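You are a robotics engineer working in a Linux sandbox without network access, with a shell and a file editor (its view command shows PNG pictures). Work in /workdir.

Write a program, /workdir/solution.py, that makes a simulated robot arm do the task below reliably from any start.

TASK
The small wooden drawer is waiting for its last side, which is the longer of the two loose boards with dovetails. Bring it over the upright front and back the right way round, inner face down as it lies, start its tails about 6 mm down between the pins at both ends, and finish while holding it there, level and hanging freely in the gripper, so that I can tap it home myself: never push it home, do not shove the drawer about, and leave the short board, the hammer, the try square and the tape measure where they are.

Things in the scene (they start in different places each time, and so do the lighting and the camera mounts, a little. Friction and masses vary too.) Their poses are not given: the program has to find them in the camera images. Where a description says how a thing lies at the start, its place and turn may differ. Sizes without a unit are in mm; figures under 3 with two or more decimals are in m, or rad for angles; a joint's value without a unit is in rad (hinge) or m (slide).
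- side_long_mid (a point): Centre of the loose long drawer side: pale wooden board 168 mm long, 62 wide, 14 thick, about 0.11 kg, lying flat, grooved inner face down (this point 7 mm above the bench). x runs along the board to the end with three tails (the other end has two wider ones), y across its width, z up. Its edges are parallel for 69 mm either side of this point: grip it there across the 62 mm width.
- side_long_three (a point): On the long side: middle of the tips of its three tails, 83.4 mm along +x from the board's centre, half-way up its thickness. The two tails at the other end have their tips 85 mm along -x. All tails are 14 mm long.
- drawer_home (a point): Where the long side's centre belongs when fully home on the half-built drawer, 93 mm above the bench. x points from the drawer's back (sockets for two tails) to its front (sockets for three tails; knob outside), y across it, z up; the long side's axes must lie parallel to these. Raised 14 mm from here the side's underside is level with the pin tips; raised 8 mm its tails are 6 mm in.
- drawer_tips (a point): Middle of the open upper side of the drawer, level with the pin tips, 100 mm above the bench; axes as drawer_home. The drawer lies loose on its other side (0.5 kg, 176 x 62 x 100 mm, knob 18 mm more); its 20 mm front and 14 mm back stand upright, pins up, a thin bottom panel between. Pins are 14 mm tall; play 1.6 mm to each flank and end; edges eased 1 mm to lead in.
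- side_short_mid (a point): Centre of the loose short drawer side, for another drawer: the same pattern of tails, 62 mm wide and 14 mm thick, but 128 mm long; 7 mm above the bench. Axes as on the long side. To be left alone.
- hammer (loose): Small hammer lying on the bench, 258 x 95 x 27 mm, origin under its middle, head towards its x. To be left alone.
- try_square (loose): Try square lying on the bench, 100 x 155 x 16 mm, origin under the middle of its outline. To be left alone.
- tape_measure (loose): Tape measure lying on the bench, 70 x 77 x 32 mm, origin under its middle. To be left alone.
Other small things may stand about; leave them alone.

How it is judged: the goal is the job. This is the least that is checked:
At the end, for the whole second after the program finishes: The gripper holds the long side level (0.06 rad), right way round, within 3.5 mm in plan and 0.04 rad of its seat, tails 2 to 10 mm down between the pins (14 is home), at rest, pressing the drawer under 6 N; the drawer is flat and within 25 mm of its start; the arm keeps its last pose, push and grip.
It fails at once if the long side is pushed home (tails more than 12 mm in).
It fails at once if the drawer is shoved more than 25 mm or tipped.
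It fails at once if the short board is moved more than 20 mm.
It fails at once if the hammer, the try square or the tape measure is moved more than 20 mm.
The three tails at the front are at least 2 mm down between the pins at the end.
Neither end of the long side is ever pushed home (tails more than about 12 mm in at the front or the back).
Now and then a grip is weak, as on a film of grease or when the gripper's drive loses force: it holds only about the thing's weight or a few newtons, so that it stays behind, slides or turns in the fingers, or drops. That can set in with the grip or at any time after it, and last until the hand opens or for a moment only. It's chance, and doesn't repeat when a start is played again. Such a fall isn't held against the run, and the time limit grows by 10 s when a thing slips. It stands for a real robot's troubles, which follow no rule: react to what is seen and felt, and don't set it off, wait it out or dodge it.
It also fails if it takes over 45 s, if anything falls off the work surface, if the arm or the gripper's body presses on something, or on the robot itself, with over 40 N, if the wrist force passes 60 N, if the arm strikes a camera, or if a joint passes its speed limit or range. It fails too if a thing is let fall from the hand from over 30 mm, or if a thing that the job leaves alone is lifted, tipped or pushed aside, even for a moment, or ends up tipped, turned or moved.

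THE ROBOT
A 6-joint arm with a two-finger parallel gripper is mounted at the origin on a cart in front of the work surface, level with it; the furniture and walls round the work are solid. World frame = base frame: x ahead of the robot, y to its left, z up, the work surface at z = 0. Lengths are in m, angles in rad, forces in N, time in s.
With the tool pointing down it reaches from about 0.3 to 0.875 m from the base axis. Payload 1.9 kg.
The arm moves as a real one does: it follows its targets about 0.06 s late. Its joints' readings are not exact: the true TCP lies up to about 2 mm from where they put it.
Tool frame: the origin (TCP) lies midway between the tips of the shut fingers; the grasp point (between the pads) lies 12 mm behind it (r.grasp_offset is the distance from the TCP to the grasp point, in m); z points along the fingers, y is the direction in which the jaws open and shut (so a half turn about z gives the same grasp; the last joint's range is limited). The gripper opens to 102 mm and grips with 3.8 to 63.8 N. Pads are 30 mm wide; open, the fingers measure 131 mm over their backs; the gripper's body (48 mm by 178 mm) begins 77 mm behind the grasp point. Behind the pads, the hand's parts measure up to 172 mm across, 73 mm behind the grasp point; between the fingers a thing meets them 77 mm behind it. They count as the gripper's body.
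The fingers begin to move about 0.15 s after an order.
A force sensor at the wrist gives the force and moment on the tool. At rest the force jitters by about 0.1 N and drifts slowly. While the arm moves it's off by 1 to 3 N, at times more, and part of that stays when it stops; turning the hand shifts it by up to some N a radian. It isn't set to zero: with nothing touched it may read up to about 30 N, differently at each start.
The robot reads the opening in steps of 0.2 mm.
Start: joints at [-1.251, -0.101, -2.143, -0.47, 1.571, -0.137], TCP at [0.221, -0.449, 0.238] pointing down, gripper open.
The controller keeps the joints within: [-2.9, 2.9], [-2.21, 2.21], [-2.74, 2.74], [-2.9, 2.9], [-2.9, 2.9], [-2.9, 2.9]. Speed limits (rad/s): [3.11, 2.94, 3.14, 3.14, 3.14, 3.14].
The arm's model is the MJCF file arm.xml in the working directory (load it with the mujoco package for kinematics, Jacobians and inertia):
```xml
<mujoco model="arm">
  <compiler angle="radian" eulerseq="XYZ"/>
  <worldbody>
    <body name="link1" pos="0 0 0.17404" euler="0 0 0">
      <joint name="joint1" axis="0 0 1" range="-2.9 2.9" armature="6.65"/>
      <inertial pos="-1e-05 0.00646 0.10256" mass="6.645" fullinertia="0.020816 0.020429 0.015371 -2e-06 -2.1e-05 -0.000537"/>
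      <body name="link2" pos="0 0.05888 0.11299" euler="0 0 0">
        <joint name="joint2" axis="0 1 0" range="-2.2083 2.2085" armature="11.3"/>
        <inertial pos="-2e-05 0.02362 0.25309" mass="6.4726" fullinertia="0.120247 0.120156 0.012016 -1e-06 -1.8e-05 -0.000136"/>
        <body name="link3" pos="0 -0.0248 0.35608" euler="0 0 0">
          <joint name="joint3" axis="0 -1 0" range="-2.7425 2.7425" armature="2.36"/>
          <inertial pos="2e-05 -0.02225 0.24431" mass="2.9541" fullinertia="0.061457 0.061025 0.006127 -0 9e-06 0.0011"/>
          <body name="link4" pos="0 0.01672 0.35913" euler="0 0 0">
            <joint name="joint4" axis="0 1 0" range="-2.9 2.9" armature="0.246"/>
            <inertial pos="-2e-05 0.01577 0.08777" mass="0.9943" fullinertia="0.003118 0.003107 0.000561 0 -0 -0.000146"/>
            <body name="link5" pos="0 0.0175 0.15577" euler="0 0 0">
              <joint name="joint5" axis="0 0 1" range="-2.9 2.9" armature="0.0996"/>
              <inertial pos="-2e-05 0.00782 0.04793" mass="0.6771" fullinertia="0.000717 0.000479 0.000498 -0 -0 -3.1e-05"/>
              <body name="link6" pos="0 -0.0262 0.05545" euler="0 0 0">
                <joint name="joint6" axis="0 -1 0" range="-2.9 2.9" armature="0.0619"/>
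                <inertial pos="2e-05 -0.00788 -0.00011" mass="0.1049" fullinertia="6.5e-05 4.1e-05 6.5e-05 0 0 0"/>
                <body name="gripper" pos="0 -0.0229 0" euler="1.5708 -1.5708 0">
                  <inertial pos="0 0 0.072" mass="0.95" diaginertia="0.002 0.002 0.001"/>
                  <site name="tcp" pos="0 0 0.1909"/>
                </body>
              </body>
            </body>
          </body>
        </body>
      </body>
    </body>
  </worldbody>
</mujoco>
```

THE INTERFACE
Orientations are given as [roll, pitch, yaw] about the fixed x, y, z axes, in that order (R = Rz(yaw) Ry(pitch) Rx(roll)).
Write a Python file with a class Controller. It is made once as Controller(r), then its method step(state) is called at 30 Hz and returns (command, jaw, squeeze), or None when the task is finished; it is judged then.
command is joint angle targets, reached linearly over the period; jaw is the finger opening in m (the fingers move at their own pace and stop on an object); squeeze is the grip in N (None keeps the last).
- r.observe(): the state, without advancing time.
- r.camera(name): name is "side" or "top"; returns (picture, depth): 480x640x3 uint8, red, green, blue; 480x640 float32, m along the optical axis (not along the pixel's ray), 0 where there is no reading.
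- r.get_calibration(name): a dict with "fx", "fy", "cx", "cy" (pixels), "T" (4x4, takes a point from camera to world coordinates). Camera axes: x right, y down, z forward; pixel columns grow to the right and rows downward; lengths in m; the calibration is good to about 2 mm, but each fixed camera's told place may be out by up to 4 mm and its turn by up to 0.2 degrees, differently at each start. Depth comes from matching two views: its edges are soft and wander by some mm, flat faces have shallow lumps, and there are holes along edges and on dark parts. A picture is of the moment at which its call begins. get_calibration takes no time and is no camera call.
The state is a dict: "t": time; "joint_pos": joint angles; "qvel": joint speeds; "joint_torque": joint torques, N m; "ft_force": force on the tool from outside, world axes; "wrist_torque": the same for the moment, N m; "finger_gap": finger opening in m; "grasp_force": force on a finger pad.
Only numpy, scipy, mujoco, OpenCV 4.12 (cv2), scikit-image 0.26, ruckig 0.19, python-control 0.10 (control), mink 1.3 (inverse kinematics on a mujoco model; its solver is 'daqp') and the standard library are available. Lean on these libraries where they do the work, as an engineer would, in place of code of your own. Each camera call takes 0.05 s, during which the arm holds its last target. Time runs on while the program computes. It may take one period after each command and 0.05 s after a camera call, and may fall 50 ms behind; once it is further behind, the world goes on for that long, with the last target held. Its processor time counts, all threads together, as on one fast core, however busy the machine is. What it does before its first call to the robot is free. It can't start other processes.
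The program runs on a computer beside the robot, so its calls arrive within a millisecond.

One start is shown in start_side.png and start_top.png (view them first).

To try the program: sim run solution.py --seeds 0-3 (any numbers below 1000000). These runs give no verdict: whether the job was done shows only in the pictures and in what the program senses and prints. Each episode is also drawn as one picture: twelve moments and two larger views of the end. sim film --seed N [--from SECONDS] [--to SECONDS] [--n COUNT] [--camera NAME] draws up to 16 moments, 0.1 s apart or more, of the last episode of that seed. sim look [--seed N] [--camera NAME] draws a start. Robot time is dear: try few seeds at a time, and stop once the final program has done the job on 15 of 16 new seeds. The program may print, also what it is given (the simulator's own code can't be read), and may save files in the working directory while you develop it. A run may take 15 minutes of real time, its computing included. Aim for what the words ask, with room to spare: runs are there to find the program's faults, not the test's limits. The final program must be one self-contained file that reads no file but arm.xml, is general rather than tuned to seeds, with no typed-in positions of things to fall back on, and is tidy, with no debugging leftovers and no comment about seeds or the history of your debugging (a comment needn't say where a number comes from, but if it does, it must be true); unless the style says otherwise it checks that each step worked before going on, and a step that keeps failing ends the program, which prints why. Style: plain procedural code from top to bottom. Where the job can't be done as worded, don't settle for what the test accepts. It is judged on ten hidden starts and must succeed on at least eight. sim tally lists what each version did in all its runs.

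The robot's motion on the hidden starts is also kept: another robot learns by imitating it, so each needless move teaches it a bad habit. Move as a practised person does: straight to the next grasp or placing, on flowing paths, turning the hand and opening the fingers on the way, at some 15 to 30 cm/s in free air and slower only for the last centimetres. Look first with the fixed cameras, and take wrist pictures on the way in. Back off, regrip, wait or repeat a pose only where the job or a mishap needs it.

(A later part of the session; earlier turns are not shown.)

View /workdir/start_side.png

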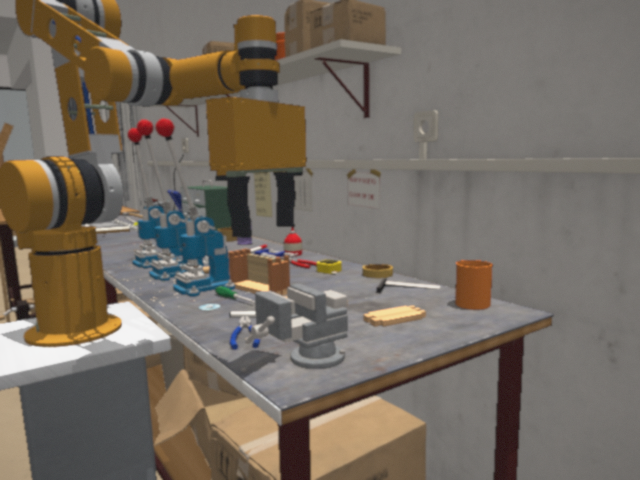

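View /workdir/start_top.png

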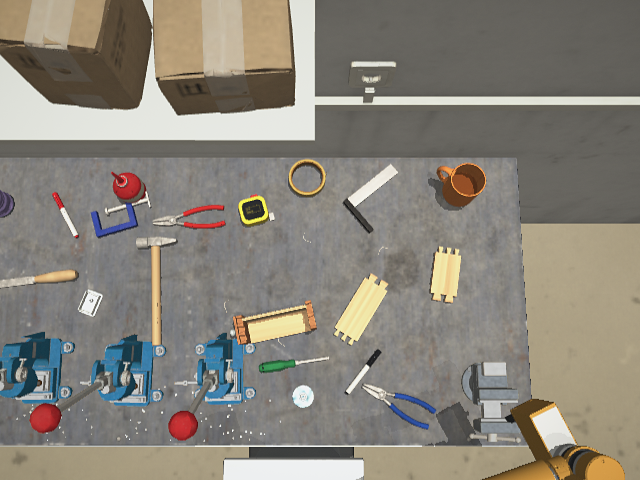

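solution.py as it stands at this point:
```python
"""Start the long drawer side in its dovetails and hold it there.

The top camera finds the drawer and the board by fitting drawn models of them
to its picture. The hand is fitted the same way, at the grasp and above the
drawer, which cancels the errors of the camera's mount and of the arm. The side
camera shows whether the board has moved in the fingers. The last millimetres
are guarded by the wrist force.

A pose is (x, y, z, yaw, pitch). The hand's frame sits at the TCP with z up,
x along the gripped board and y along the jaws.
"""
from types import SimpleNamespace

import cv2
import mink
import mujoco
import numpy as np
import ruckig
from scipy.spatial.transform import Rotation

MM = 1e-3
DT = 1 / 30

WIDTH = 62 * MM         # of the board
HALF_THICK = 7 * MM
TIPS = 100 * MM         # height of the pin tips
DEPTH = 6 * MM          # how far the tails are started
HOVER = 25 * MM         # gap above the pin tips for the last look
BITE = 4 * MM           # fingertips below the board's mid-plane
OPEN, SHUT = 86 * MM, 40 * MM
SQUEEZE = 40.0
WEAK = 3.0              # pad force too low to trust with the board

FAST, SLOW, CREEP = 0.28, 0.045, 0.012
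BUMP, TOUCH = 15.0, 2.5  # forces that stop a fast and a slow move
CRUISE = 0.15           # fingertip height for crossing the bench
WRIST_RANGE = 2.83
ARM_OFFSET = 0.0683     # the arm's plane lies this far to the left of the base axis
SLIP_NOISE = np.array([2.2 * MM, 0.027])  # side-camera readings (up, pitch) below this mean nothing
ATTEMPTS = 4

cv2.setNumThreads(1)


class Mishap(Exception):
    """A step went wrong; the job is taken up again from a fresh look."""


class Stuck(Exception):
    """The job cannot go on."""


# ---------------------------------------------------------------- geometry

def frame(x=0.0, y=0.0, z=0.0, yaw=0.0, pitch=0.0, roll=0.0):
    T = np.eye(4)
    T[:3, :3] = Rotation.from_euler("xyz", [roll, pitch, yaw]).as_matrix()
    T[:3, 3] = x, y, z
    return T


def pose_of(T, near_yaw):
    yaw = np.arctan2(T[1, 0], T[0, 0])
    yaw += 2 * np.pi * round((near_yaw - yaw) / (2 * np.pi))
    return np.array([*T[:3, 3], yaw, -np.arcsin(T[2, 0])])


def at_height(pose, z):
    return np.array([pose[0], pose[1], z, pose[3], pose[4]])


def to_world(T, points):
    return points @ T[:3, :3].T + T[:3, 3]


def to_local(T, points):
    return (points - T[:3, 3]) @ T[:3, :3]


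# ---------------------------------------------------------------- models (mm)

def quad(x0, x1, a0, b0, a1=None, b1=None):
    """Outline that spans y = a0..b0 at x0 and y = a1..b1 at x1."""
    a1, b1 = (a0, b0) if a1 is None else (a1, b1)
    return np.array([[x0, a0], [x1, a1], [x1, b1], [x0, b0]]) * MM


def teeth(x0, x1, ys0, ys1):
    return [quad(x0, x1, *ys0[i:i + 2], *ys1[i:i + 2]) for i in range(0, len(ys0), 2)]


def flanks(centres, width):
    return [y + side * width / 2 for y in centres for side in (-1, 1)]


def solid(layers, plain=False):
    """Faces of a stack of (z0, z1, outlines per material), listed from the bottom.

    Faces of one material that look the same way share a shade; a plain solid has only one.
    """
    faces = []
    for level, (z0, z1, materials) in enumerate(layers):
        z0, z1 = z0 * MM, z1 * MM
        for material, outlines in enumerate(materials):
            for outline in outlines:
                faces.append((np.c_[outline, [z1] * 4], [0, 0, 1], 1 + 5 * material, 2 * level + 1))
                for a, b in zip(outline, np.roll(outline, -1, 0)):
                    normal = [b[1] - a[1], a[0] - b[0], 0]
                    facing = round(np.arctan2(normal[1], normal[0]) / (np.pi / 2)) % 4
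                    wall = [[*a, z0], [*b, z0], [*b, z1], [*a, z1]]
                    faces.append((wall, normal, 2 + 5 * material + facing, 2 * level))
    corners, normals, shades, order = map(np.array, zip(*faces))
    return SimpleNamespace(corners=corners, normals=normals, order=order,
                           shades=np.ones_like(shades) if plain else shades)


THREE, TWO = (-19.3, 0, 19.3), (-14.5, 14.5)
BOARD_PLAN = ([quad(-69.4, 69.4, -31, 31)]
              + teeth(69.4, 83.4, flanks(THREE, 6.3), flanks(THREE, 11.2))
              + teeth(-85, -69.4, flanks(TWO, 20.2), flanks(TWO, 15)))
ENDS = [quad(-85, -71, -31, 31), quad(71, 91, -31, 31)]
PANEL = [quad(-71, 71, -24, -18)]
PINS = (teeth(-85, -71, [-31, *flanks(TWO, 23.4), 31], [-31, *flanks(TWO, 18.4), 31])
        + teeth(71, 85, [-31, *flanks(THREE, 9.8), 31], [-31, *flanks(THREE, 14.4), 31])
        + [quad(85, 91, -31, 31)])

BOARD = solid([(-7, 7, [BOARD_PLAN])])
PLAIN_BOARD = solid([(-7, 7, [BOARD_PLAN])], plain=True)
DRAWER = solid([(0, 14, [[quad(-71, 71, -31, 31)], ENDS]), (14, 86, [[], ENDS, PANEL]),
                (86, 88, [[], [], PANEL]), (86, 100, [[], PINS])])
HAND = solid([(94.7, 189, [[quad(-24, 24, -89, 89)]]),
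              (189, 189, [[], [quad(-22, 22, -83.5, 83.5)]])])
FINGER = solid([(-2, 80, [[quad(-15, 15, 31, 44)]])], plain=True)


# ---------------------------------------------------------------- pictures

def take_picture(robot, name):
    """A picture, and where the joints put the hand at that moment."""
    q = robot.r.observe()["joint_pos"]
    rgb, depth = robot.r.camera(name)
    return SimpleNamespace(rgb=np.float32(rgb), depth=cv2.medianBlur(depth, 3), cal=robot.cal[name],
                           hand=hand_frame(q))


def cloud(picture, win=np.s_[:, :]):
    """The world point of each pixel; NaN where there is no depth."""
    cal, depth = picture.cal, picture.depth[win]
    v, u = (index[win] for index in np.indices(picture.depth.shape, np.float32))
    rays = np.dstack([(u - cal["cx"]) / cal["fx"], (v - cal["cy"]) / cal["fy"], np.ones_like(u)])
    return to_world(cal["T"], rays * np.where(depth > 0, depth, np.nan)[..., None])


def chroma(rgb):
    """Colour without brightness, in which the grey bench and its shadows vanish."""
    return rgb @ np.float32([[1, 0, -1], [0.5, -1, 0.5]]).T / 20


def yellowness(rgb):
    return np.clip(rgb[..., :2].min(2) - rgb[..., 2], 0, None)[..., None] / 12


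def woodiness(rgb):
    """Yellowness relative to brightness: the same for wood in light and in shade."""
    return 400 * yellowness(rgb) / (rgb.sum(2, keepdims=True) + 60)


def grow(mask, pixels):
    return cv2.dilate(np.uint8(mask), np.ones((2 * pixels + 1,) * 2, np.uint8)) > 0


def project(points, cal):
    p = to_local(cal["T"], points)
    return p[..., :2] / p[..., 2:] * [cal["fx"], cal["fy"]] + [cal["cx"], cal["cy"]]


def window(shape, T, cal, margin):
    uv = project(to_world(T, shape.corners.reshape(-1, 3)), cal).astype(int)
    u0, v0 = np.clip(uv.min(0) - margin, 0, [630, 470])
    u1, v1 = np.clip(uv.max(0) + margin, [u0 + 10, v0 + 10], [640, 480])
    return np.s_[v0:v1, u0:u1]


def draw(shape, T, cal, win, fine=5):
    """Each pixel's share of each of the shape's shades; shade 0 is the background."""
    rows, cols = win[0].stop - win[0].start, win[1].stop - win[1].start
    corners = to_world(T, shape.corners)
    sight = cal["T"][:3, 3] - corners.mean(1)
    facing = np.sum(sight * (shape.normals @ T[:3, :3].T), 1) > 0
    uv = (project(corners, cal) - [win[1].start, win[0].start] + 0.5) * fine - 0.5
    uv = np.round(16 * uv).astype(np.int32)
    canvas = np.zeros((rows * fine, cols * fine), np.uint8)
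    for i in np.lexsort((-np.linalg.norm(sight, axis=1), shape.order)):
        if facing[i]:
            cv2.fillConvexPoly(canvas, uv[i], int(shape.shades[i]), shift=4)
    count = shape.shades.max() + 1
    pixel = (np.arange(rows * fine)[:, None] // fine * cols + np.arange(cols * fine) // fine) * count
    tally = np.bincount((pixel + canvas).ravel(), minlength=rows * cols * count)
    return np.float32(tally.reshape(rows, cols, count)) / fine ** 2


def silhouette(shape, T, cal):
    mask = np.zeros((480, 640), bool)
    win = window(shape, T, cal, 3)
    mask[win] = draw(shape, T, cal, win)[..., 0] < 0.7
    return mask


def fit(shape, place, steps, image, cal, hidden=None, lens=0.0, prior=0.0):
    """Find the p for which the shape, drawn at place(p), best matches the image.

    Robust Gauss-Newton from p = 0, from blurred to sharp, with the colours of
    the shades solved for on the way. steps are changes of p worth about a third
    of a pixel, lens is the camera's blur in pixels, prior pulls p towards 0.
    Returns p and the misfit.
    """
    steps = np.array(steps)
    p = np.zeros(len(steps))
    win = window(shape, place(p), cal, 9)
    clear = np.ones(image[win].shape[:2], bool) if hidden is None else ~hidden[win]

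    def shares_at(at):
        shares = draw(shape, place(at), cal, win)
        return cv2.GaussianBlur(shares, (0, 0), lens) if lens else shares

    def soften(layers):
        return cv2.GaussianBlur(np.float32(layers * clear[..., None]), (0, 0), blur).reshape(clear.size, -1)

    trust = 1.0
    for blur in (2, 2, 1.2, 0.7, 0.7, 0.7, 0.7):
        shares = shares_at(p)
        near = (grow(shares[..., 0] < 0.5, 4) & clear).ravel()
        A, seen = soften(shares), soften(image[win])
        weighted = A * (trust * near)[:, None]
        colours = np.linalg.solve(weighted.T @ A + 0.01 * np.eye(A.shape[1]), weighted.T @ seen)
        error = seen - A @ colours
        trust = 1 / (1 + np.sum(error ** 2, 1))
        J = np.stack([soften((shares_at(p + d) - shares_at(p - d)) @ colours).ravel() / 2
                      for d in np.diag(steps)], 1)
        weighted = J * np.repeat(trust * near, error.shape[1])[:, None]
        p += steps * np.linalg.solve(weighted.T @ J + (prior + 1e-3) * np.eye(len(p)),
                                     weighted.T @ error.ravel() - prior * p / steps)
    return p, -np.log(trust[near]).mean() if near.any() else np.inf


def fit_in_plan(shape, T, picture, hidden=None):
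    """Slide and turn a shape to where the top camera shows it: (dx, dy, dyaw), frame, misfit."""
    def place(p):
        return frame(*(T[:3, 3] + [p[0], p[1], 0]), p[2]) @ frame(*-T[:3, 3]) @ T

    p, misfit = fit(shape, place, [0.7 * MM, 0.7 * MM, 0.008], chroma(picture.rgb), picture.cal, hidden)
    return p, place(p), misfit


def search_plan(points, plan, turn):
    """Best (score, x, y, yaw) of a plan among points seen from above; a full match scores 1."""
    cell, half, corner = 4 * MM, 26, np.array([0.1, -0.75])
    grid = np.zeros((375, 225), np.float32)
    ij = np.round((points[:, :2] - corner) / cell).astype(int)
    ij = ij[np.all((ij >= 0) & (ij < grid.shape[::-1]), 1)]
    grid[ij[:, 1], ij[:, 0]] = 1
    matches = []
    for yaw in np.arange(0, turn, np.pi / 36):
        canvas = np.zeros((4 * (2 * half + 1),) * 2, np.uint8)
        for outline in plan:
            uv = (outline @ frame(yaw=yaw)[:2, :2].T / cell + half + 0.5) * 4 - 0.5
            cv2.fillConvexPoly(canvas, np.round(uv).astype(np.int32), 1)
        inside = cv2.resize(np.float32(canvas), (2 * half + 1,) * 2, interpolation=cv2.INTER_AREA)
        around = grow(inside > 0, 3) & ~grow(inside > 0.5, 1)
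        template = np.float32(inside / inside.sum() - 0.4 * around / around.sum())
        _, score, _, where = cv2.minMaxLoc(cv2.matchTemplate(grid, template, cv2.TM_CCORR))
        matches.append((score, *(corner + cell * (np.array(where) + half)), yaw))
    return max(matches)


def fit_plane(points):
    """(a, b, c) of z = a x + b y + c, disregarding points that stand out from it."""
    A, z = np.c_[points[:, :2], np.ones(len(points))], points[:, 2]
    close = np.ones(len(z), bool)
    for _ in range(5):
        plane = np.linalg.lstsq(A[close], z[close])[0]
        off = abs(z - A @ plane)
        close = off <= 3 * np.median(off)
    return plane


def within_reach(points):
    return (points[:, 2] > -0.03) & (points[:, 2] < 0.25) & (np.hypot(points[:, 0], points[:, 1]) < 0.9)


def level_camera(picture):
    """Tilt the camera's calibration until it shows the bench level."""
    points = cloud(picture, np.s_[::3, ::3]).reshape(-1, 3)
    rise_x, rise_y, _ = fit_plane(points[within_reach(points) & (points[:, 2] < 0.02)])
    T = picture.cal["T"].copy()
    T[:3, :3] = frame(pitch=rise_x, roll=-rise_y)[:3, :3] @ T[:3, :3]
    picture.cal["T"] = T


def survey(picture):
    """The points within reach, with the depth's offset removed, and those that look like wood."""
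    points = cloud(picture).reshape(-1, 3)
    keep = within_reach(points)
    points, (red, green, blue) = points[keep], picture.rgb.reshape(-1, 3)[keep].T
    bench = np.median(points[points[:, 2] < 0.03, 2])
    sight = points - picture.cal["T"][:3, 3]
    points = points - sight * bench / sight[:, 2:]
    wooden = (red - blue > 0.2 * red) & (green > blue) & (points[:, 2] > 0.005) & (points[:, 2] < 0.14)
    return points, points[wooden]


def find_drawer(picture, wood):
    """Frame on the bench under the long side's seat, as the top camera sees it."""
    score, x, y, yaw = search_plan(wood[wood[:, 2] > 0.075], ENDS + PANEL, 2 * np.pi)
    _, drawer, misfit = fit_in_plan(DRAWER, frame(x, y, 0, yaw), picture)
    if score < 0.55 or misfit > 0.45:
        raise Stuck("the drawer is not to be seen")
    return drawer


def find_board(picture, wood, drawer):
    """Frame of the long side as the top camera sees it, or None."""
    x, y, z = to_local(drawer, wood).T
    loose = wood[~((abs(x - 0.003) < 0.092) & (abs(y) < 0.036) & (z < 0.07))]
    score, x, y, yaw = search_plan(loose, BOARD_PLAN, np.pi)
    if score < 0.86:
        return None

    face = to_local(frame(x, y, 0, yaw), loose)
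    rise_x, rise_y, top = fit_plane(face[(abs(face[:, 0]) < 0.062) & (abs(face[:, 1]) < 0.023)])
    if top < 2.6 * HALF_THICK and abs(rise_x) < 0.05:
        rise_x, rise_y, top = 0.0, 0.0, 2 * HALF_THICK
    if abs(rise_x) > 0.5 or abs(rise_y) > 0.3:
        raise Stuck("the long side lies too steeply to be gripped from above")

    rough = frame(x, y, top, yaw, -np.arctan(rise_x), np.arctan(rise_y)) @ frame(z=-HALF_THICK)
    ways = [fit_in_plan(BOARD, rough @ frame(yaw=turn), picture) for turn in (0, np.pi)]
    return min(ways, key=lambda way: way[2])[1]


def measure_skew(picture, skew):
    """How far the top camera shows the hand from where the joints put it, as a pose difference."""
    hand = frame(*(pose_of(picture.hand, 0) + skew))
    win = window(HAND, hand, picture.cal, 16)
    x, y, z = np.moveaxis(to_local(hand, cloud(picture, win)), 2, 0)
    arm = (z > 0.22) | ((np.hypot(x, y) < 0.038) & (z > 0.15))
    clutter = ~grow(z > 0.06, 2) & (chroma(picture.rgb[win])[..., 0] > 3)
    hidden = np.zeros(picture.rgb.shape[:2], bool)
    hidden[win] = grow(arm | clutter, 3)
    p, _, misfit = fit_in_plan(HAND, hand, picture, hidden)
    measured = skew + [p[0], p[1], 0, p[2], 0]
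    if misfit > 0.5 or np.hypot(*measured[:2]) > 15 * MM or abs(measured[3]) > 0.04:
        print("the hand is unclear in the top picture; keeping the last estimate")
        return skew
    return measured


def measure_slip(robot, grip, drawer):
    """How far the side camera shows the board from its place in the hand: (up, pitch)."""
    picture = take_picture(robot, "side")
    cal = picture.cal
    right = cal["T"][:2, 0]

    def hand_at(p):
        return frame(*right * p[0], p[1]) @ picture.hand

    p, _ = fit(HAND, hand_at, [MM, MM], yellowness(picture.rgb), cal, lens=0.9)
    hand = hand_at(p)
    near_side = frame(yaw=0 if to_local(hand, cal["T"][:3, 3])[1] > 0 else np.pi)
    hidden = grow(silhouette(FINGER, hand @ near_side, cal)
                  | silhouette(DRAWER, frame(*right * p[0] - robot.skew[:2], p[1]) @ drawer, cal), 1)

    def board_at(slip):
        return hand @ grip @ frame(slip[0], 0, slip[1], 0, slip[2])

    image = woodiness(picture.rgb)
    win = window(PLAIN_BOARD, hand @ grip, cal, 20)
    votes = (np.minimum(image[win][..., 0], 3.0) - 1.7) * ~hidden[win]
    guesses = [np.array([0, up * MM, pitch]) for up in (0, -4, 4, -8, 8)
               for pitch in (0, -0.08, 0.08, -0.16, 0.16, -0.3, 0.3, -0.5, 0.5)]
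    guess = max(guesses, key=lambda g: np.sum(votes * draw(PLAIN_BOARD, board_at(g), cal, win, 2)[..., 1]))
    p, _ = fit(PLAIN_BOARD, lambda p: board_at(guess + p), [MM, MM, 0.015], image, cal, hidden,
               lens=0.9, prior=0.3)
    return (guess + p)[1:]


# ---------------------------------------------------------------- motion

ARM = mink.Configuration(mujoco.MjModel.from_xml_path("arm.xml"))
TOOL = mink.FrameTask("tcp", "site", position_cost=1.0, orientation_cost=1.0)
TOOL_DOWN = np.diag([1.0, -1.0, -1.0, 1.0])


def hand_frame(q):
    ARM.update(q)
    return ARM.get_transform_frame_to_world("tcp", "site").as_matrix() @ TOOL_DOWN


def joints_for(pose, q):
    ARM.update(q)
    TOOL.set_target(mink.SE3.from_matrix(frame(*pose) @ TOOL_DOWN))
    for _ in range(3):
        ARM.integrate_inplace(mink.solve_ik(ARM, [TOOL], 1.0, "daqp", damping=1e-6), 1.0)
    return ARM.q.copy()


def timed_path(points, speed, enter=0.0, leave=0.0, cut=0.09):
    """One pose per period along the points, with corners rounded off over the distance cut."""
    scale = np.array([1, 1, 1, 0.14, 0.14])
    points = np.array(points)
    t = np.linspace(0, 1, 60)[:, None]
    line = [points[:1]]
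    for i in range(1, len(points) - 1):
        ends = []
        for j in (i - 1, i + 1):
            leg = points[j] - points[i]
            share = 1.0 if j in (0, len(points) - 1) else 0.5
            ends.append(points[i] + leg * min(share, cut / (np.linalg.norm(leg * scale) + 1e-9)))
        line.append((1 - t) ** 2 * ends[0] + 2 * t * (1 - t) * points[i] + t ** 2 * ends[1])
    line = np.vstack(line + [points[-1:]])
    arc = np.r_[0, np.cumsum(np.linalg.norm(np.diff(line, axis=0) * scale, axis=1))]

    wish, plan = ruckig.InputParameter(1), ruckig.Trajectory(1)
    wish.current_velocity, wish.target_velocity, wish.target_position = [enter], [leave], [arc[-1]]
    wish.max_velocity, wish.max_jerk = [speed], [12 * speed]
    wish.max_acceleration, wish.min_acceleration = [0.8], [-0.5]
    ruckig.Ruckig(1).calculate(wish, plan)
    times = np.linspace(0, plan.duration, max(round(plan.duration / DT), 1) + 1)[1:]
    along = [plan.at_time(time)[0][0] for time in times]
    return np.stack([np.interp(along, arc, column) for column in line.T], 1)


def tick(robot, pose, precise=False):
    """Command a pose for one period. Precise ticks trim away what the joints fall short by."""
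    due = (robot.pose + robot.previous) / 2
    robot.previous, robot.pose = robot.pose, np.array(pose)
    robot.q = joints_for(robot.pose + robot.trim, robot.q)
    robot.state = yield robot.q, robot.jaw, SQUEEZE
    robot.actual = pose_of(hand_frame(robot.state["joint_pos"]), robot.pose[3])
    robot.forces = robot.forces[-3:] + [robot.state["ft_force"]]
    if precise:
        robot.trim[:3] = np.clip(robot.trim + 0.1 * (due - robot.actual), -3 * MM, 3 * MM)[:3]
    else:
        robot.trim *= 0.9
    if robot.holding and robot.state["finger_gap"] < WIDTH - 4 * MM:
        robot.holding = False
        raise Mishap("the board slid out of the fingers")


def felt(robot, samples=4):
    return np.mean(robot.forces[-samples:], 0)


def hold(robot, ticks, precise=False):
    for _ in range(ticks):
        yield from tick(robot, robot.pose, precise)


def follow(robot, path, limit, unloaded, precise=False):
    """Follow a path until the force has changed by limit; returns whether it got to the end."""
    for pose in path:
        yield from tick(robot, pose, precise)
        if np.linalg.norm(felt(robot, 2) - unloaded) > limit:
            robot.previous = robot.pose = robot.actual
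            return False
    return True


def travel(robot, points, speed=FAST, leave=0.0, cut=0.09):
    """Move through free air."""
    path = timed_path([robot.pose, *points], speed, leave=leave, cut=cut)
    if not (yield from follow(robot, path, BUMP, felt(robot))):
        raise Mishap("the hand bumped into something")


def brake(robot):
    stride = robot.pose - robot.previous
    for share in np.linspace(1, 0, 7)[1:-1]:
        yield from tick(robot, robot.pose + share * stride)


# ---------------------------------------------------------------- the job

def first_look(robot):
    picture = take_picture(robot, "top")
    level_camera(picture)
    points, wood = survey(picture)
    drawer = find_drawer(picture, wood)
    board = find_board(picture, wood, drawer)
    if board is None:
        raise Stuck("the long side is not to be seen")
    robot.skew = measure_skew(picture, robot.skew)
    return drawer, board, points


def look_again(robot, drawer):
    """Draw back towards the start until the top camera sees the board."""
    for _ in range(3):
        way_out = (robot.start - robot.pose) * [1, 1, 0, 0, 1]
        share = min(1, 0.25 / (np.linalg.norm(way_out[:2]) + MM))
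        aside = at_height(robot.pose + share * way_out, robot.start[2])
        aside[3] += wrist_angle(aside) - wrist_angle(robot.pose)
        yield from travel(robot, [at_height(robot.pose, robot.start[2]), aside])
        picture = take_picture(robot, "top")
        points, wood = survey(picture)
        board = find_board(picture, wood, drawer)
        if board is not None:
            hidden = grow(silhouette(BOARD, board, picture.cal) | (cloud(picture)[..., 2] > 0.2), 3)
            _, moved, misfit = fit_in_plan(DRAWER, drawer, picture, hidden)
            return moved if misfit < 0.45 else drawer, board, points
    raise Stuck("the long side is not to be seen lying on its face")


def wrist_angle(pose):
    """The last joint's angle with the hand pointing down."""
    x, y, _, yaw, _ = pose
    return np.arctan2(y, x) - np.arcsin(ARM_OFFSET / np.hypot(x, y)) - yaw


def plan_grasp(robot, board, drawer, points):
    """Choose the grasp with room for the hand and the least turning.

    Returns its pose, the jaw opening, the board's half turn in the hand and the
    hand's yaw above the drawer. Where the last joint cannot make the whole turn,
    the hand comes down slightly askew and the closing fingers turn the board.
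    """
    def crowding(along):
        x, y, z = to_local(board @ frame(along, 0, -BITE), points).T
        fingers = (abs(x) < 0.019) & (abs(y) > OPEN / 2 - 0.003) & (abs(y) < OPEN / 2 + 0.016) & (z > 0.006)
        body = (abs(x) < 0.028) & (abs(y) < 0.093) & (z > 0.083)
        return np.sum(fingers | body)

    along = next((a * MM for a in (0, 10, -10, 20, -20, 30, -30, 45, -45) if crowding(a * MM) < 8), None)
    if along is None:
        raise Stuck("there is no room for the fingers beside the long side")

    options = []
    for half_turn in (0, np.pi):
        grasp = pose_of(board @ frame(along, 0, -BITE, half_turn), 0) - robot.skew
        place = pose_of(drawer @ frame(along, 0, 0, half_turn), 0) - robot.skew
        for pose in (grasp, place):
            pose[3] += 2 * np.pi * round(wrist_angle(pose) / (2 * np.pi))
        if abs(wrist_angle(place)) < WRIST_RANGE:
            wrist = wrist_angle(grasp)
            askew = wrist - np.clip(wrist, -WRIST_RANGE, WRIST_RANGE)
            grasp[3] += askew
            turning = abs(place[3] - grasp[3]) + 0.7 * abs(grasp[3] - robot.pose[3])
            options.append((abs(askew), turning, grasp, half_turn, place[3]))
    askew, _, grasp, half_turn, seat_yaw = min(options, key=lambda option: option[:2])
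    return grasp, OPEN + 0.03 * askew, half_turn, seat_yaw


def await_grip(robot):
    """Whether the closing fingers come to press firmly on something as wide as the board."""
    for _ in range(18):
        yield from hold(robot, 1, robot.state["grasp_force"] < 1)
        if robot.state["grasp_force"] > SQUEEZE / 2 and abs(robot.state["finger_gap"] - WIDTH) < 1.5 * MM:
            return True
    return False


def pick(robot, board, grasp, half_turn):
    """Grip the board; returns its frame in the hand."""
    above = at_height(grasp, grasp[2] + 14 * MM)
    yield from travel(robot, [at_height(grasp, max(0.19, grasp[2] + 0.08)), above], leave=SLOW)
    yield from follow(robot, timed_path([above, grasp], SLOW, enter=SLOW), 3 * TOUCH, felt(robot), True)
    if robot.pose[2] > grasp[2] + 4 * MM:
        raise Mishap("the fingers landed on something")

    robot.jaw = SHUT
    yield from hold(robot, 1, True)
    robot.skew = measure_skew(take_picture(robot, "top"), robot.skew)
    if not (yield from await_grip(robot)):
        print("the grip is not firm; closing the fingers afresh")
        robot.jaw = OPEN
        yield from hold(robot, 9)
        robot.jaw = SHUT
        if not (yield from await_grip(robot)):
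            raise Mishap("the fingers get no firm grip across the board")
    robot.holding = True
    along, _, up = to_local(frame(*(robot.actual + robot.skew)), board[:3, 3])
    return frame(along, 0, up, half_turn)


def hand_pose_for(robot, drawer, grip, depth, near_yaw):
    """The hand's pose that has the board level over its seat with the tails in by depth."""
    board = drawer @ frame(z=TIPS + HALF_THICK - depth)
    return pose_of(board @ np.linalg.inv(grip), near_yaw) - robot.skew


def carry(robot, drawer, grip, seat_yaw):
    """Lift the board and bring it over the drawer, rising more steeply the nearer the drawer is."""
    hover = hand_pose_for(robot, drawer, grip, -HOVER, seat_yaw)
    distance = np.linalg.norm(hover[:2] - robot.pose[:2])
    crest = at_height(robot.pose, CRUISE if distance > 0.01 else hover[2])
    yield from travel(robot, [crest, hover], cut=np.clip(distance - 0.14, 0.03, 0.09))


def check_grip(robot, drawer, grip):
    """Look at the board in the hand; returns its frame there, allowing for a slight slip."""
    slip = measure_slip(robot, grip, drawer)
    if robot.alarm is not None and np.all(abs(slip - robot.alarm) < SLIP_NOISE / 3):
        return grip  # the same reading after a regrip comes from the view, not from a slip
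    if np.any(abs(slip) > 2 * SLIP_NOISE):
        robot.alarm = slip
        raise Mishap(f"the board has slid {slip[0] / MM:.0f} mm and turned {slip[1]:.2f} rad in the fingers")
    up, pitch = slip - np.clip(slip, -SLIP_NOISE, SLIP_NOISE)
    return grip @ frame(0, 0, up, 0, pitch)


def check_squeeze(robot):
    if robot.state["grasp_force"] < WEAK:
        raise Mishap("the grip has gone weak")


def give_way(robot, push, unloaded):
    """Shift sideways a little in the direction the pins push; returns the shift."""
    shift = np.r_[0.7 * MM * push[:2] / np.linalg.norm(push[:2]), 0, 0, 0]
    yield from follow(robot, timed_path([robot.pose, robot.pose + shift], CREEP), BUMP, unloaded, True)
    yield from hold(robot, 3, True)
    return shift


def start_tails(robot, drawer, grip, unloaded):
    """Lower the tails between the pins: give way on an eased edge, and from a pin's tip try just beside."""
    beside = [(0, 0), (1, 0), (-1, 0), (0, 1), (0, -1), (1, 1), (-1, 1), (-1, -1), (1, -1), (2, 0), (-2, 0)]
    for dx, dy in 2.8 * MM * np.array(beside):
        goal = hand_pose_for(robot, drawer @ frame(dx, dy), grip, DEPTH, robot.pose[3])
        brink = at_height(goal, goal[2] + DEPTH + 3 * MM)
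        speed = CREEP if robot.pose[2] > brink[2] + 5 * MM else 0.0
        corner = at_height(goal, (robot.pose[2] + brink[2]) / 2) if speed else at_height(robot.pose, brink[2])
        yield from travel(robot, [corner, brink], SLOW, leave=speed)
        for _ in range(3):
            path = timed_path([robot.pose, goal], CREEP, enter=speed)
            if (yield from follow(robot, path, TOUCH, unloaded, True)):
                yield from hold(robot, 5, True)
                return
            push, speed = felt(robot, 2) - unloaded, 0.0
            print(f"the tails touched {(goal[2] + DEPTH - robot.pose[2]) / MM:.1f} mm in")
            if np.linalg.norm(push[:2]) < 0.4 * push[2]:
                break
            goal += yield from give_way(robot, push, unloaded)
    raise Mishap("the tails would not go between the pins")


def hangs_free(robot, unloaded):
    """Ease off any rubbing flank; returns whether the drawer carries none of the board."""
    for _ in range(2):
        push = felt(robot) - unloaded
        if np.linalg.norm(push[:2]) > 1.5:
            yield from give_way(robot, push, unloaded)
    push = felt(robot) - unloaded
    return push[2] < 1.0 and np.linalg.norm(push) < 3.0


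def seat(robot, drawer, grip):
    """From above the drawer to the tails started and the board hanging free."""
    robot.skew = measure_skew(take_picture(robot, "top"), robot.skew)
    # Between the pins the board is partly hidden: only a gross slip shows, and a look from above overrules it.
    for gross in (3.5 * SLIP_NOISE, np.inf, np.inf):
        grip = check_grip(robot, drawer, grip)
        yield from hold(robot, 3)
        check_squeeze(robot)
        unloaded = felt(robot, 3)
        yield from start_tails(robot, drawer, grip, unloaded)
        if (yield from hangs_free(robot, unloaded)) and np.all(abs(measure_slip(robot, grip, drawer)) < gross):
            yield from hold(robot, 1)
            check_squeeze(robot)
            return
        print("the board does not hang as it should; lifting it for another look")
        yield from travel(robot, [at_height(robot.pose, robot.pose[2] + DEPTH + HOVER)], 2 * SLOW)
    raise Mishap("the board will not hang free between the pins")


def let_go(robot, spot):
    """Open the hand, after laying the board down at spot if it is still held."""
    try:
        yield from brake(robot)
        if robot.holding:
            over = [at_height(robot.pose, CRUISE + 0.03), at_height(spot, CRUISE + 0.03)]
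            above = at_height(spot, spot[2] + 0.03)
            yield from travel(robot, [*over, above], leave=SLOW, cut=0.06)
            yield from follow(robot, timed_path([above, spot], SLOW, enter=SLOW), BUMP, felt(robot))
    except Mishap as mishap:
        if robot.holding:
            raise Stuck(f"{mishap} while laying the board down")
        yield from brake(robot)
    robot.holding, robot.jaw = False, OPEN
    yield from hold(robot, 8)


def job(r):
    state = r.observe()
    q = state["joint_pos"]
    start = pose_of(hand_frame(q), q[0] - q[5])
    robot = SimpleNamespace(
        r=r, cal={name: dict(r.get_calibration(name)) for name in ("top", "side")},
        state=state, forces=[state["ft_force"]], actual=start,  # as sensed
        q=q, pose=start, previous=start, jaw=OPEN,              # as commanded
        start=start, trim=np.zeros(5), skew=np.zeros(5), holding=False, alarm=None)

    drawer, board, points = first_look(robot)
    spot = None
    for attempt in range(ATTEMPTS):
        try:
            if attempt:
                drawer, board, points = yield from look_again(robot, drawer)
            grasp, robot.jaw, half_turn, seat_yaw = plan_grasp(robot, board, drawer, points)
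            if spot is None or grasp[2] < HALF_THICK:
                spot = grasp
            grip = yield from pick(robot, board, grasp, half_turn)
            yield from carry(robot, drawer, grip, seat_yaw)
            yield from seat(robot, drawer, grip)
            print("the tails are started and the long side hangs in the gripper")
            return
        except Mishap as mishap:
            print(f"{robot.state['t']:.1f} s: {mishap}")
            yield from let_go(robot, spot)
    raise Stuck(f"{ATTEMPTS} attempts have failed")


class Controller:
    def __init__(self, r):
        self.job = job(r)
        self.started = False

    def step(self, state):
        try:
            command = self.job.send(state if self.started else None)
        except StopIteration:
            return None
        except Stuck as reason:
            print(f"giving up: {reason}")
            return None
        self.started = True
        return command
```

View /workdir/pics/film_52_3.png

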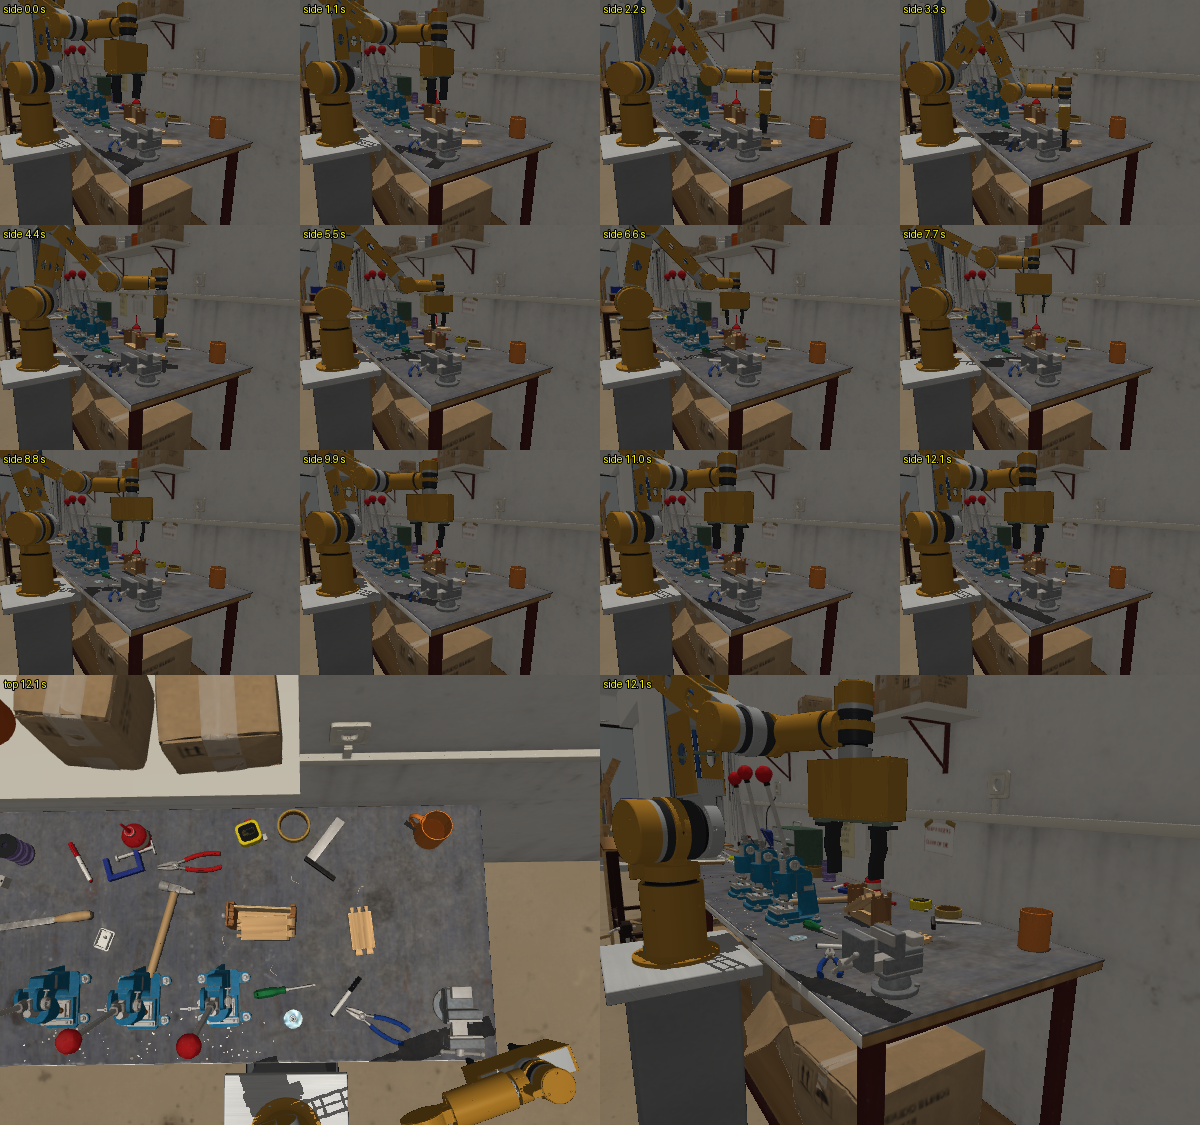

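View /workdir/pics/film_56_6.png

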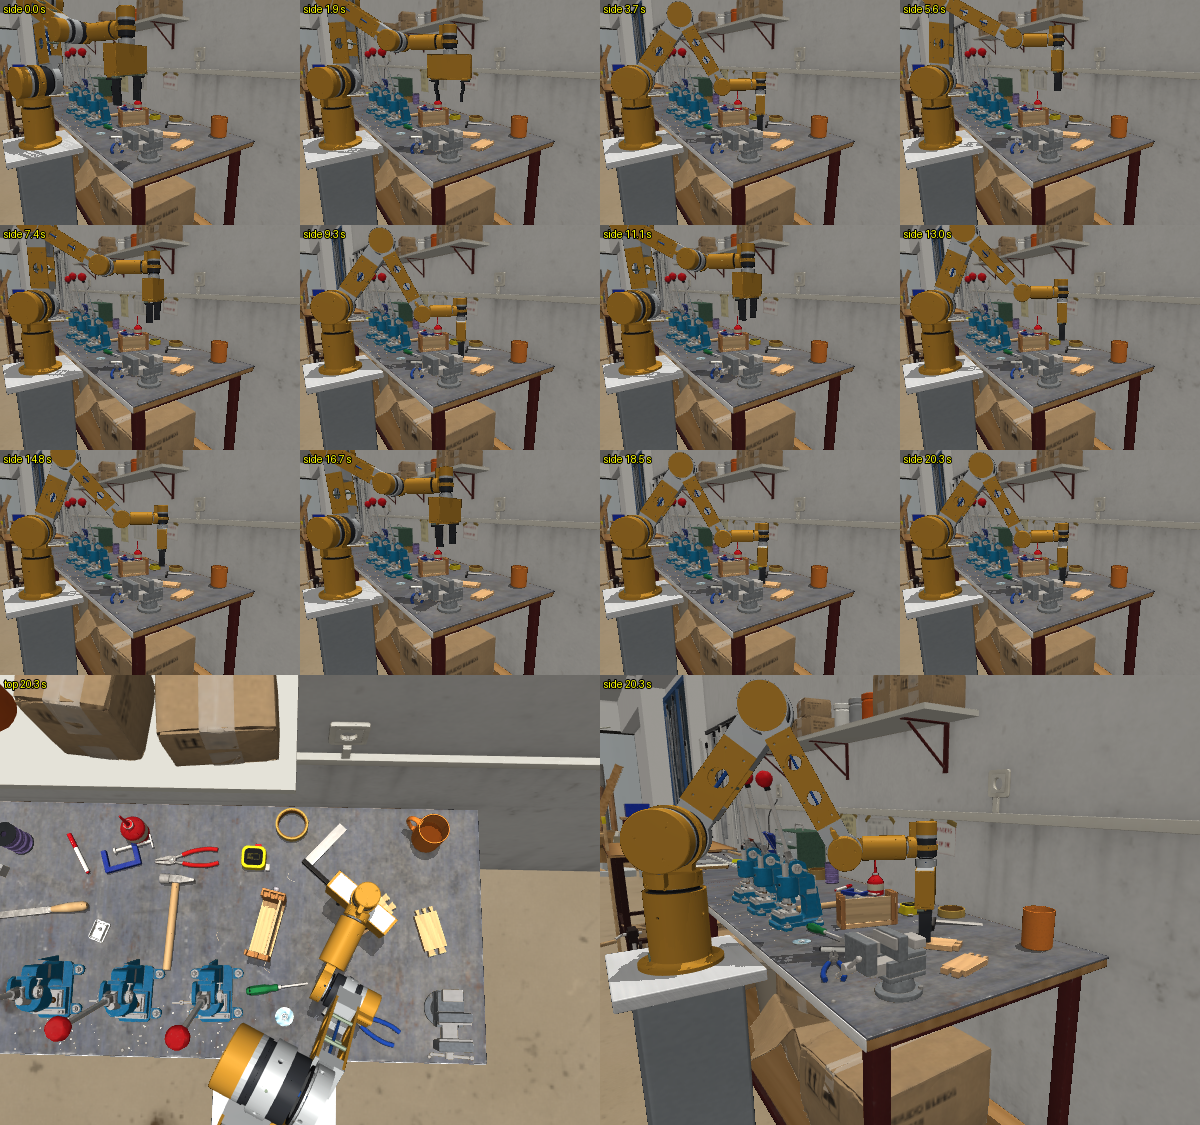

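```bash
cd /workdir; python - <<'E'
s=open('solution.py').read()
def rep(a,b):
    global s
    assert s.count(a)==1,a
    s=s.replace(a,b)
def between(a,b,new):
    global s
    i=s.index(a);j=s.index(b,i);s=s[:i]+new+s[j:]
rep("WRIST_RANGE = 2.83","WRIST_RANGE = 2.85")
between("def plan_grasp","def await_grip",'''def grip_place(board, points):
    """The place along the board, nearest its middle, with room for the fingers and the hand."""
    for along in np.array([0, 10, -10, 20, -20, 30, -30, 45, -45]) * MM:
        x, y, z = to_local(board @ frame(along, 0, -BITE), points).T
        fingers = (abs(x) < 0.019) & (abs(y) > OPEN / 2 - 0.003) & (abs(y) < OPEN / 2 + 0.016) & (z > 0.006)
        body = (abs(x) < 0.028) & (abs(y) < 0.093) & (z > 0.083)
        if np.sum(fingers | body) < 8:
            return along
    raise Stuck("there is no room for the fingers beside the long side")


def plan_grasp(robot, board, drawer, along):
    """Of the two ways round for the hand, the one that reaches the seat with the least turning."""
    plans = []
    for half_turn in (0, np.pi):
        grasp, place = (pose_of(T @ frame(along, 0, -BITE, half_turn), 0) - robot.skew for T in (board, drawer))
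        for pose in (grasp, place):
            pose[3] += 2 * np.pi * round(wrist_angle(pose) / (2 * np.pi))
        if abs(wrist_angle(grasp)) < WRIST_RANGE:
            plans.append(SimpleNamespace(
                grasp=grasp, half_turn=half_turn, seat_yaw=place[3], reaches=abs(wrist_angle(place)) < WRIST_RANGE,
                turning=abs(place[3] - grasp[3]) + 0.7 * abs(grasp[3] - robot.pose[3])))
    return min(plans, key=lambda plan: (not plan.reaches, plan.turning))


def plan_turn(robot, board, drawer, along, points):
    """A small turn of the board on the bench, into free room, after which the last joint's range will do."""
    x, y, _ = to_local(board, points).T
    others = points[((abs(x) > 0.092) | (abs(y) > 0.038)) & (points[:, 2] > 0.009)]
    for turn in (0.38, -0.38, 0.7, -0.7):
        turned = board @ frame(along, yaw=turn) @ frame(-along)
        x, y, _ = to_local(turned, others).T
        covered = ((abs(x) < 0.09) & (abs(y) < 0.036)) | ((abs(x - along) < 0.019) & (abs(y) < OPEN / 2 + 0.016))
        if covered.sum() < 8 and plan_grasp(robot, turned, drawer, along).reaches:
            return turn
    raise Stuck("the wrist cannot turn far enough, and there is no room to turn the board on the bench")


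''')
rep('''def pick(robot, board, grasp, half_turn):
    """Grip the board; returns its frame in the hand."""
''','''def pick(robot, board, plan):
    """Grip the board; returns its frame in the hand."""
    grasp = plan.grasp
''')
rep("return frame(along, 0, up, half_turn)","return frame(along, 0, up, plan.half_turn)")
between("def let_go","def job",'''def put_down(robot, spot, height):
    """Take the board to spot by way of the given height, lay it down and let go."""
    above = at_height(spot, spot[2] + 0.025)
    yield from travel(robot, [at_height(robot.pose, height), at_height(spot, height), above],
                      leave=SLOW, cut=min(0.06, height / 3))
    yield from follow(robot, timed_path([above, spot], SLOW, enter=SLOW), 4 * TOUCH, felt(robot))
    yield from let_go(robot)


def let_go(robot):
    robot.holding, robot.jaw = False, OPEN
    yield from hold(robot, 8)


def free_hand(robot, spot):
    """After a mishap: stop, and open the hand, first taking the board back to spot if it is still held."""
    try:
        yield from brake(robot)
        if robot.holding:
            yield from put_down(robot, spot, CRUISE + 0.03)
            return
    except Mishap as mishap:
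        if robot.holding:
            raise Stuck(f"{mishap} while taking the board back")
        yield from brake(robot)
    yield from let_go(robot)


''')
between("            grasp, robot.jaw, half_turn","            yield from seat(",'''            along = grip_place(board, points)
            plan = plan_grasp(robot, board, drawer, along)
            if spot is None or plan.grasp[2] < HALF_THICK:
                spot = plan.grasp
            if not plan.reaches:
                print("the wrist cannot make the whole turn; turning the board on the bench first")
                turn = plan_turn(robot, board, drawer, along, points)
                yield from pick(robot, board, plan)
                yield from put_down(robot, plan.grasp + [0, 0, 0, turn, 0], plan.grasp[2] + 0.05)
                continue
            grip = yield from pick(robot, board, plan)
            yield from carry(robot, drawer, grip, plan.seat_yaw)
''')
rep("yield from let_go(robot, spot)","yield from free_hand(robot, spot)")
rep('"the long side is not to be seen lying on its face"','"the long side is hidden, or does not lie on its face"')
open('solution.py','w').write(s)

s=open('dev_tail.py').read()
between("def plan_grasp","def job",'''def plan_grasp(robot,b,d,along):
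    o=_pg(robot,b,d,along);print('board',pose_of(b,0)*1e3,'drawer',pose_of(d,0)*1e3,'along',along,'wrist',round(wrist_angle(o.grasp),2),round(wrist_angle(np.r_[d[:3,3],o.seat_yaw,0]),2),o.reaches);return o
''')
open('dev_tail.py','w').write(s)
s=open('fault_tail.py').read()
s=s[:s.index('def plan_grasp')]+"if FAULT[0]=='range': WRIST_RANGE=FAULT[1]\n"
open('fault_tail.py','w').write(s)
E
. ./f.sh; f i "('range',2.85)" 6,11,13,18; 
```

```text
== ('range',2.85)
seed 6: ran (10.84 s, 0.23 s of it while the program computed)
  peaks (forces smoothed over 0.04 s; joint_speed as a share of its limit): {'wrist_N': 2.24, 'joint_speed': 0.61}
    board [ 543.4 -240.     7.  2291.3   -0. ] drawer [ 519.1   32.4    0.  -240.9   -0. ] along 0.0 wrist -2.82 0.17 True
    slip [-0.   1.4] grip [-0.2  0.   3.8]
    slip [ -0.9 -26.3] grip [-0.2  0.   3.8]
    the tails are started and the long side hangs in the gripper
    done at 9.5417 err [ 0. -0.  0. -0.  0.]
seed 11: ran (10.35 s, 0.4 s of it while the program computed)
  peaks (forces smoothed over 0.04 s; joint_speed as a share of its limit): {'wrist_N': 2.25, 'joint_speed': 0.6}
    board [  493.2  -266.      7.  -2897.3    -0. ] drawer [591.4  11.5   0.  605.8  -0. ] along 0.0 wrist -0.86 2.43 True
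    slip [0.1 4.7] grip [-1.1  0.   3.8]
    slip [ 0.5 18.7] grip [-1.1  0.   3.8]
    the tails are started and the long side hangs in the gripper
    done at 9.05 err [ 0.  -0.   0.   0.   0.1]
seed 13: ran (10.17 s, 0.33 s of it while the program computed)
  peaks (forces smoothed over 0.04 s; joint_speed as a share of its limit): {'wrist_N': 2.64, 'joint_speed': 0.56}
    board [ 591.8 -305.9    7.   159.9   -0. ] drawer [  589.2   -29.8     0.  -1968.5    -0. ] along 0.0 wrist -0.75 1.79 True
    slip [  0.  -20.2] grip [-1.7  0.   4. ]
    slip [  0.1 -16.4] grip [-1.7  0.   4. ]
    the tails are started and the long side hangs in the gripper
    done at 8.875 err [ 0. -0.  0. -0.  0.]
seed 18: ran (10.28 s, 0.43 s of it while the program computed)
  peaks (forces smoothed over 0.04 s; joint_speed as a share of its limit): {'wrist_N': 2.5, 'joint_speed': 0.64}
    board [ 561.1 -130.5    7.  -481.5   -0. ] drawer [  628.4    20.7     0.  -2683.     -0. ] along 0.0 wrist 0.13 2.6 True
    slip [-0.7 -6. ] grip [-0.9  0.   3.9]
    slip [ -1.7 -29.3] grip [-0.9  0.   3.9]
    the tails are started and the long side hangs in the gripper
    done at 8.9833 err [ 0.  -0.   0.  -0.2  0. ]
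seed 6 drawn, picture: /workdir/pics/film_60_6.png
seed 11 drawn, picture: /workdir/pics/film_60_11.png
seed 13 drawn, picture: /workdir/pics/film_60_13.png
seed 18 drawn, picture: /workdir/pics/film_60_18.png
4 run
```

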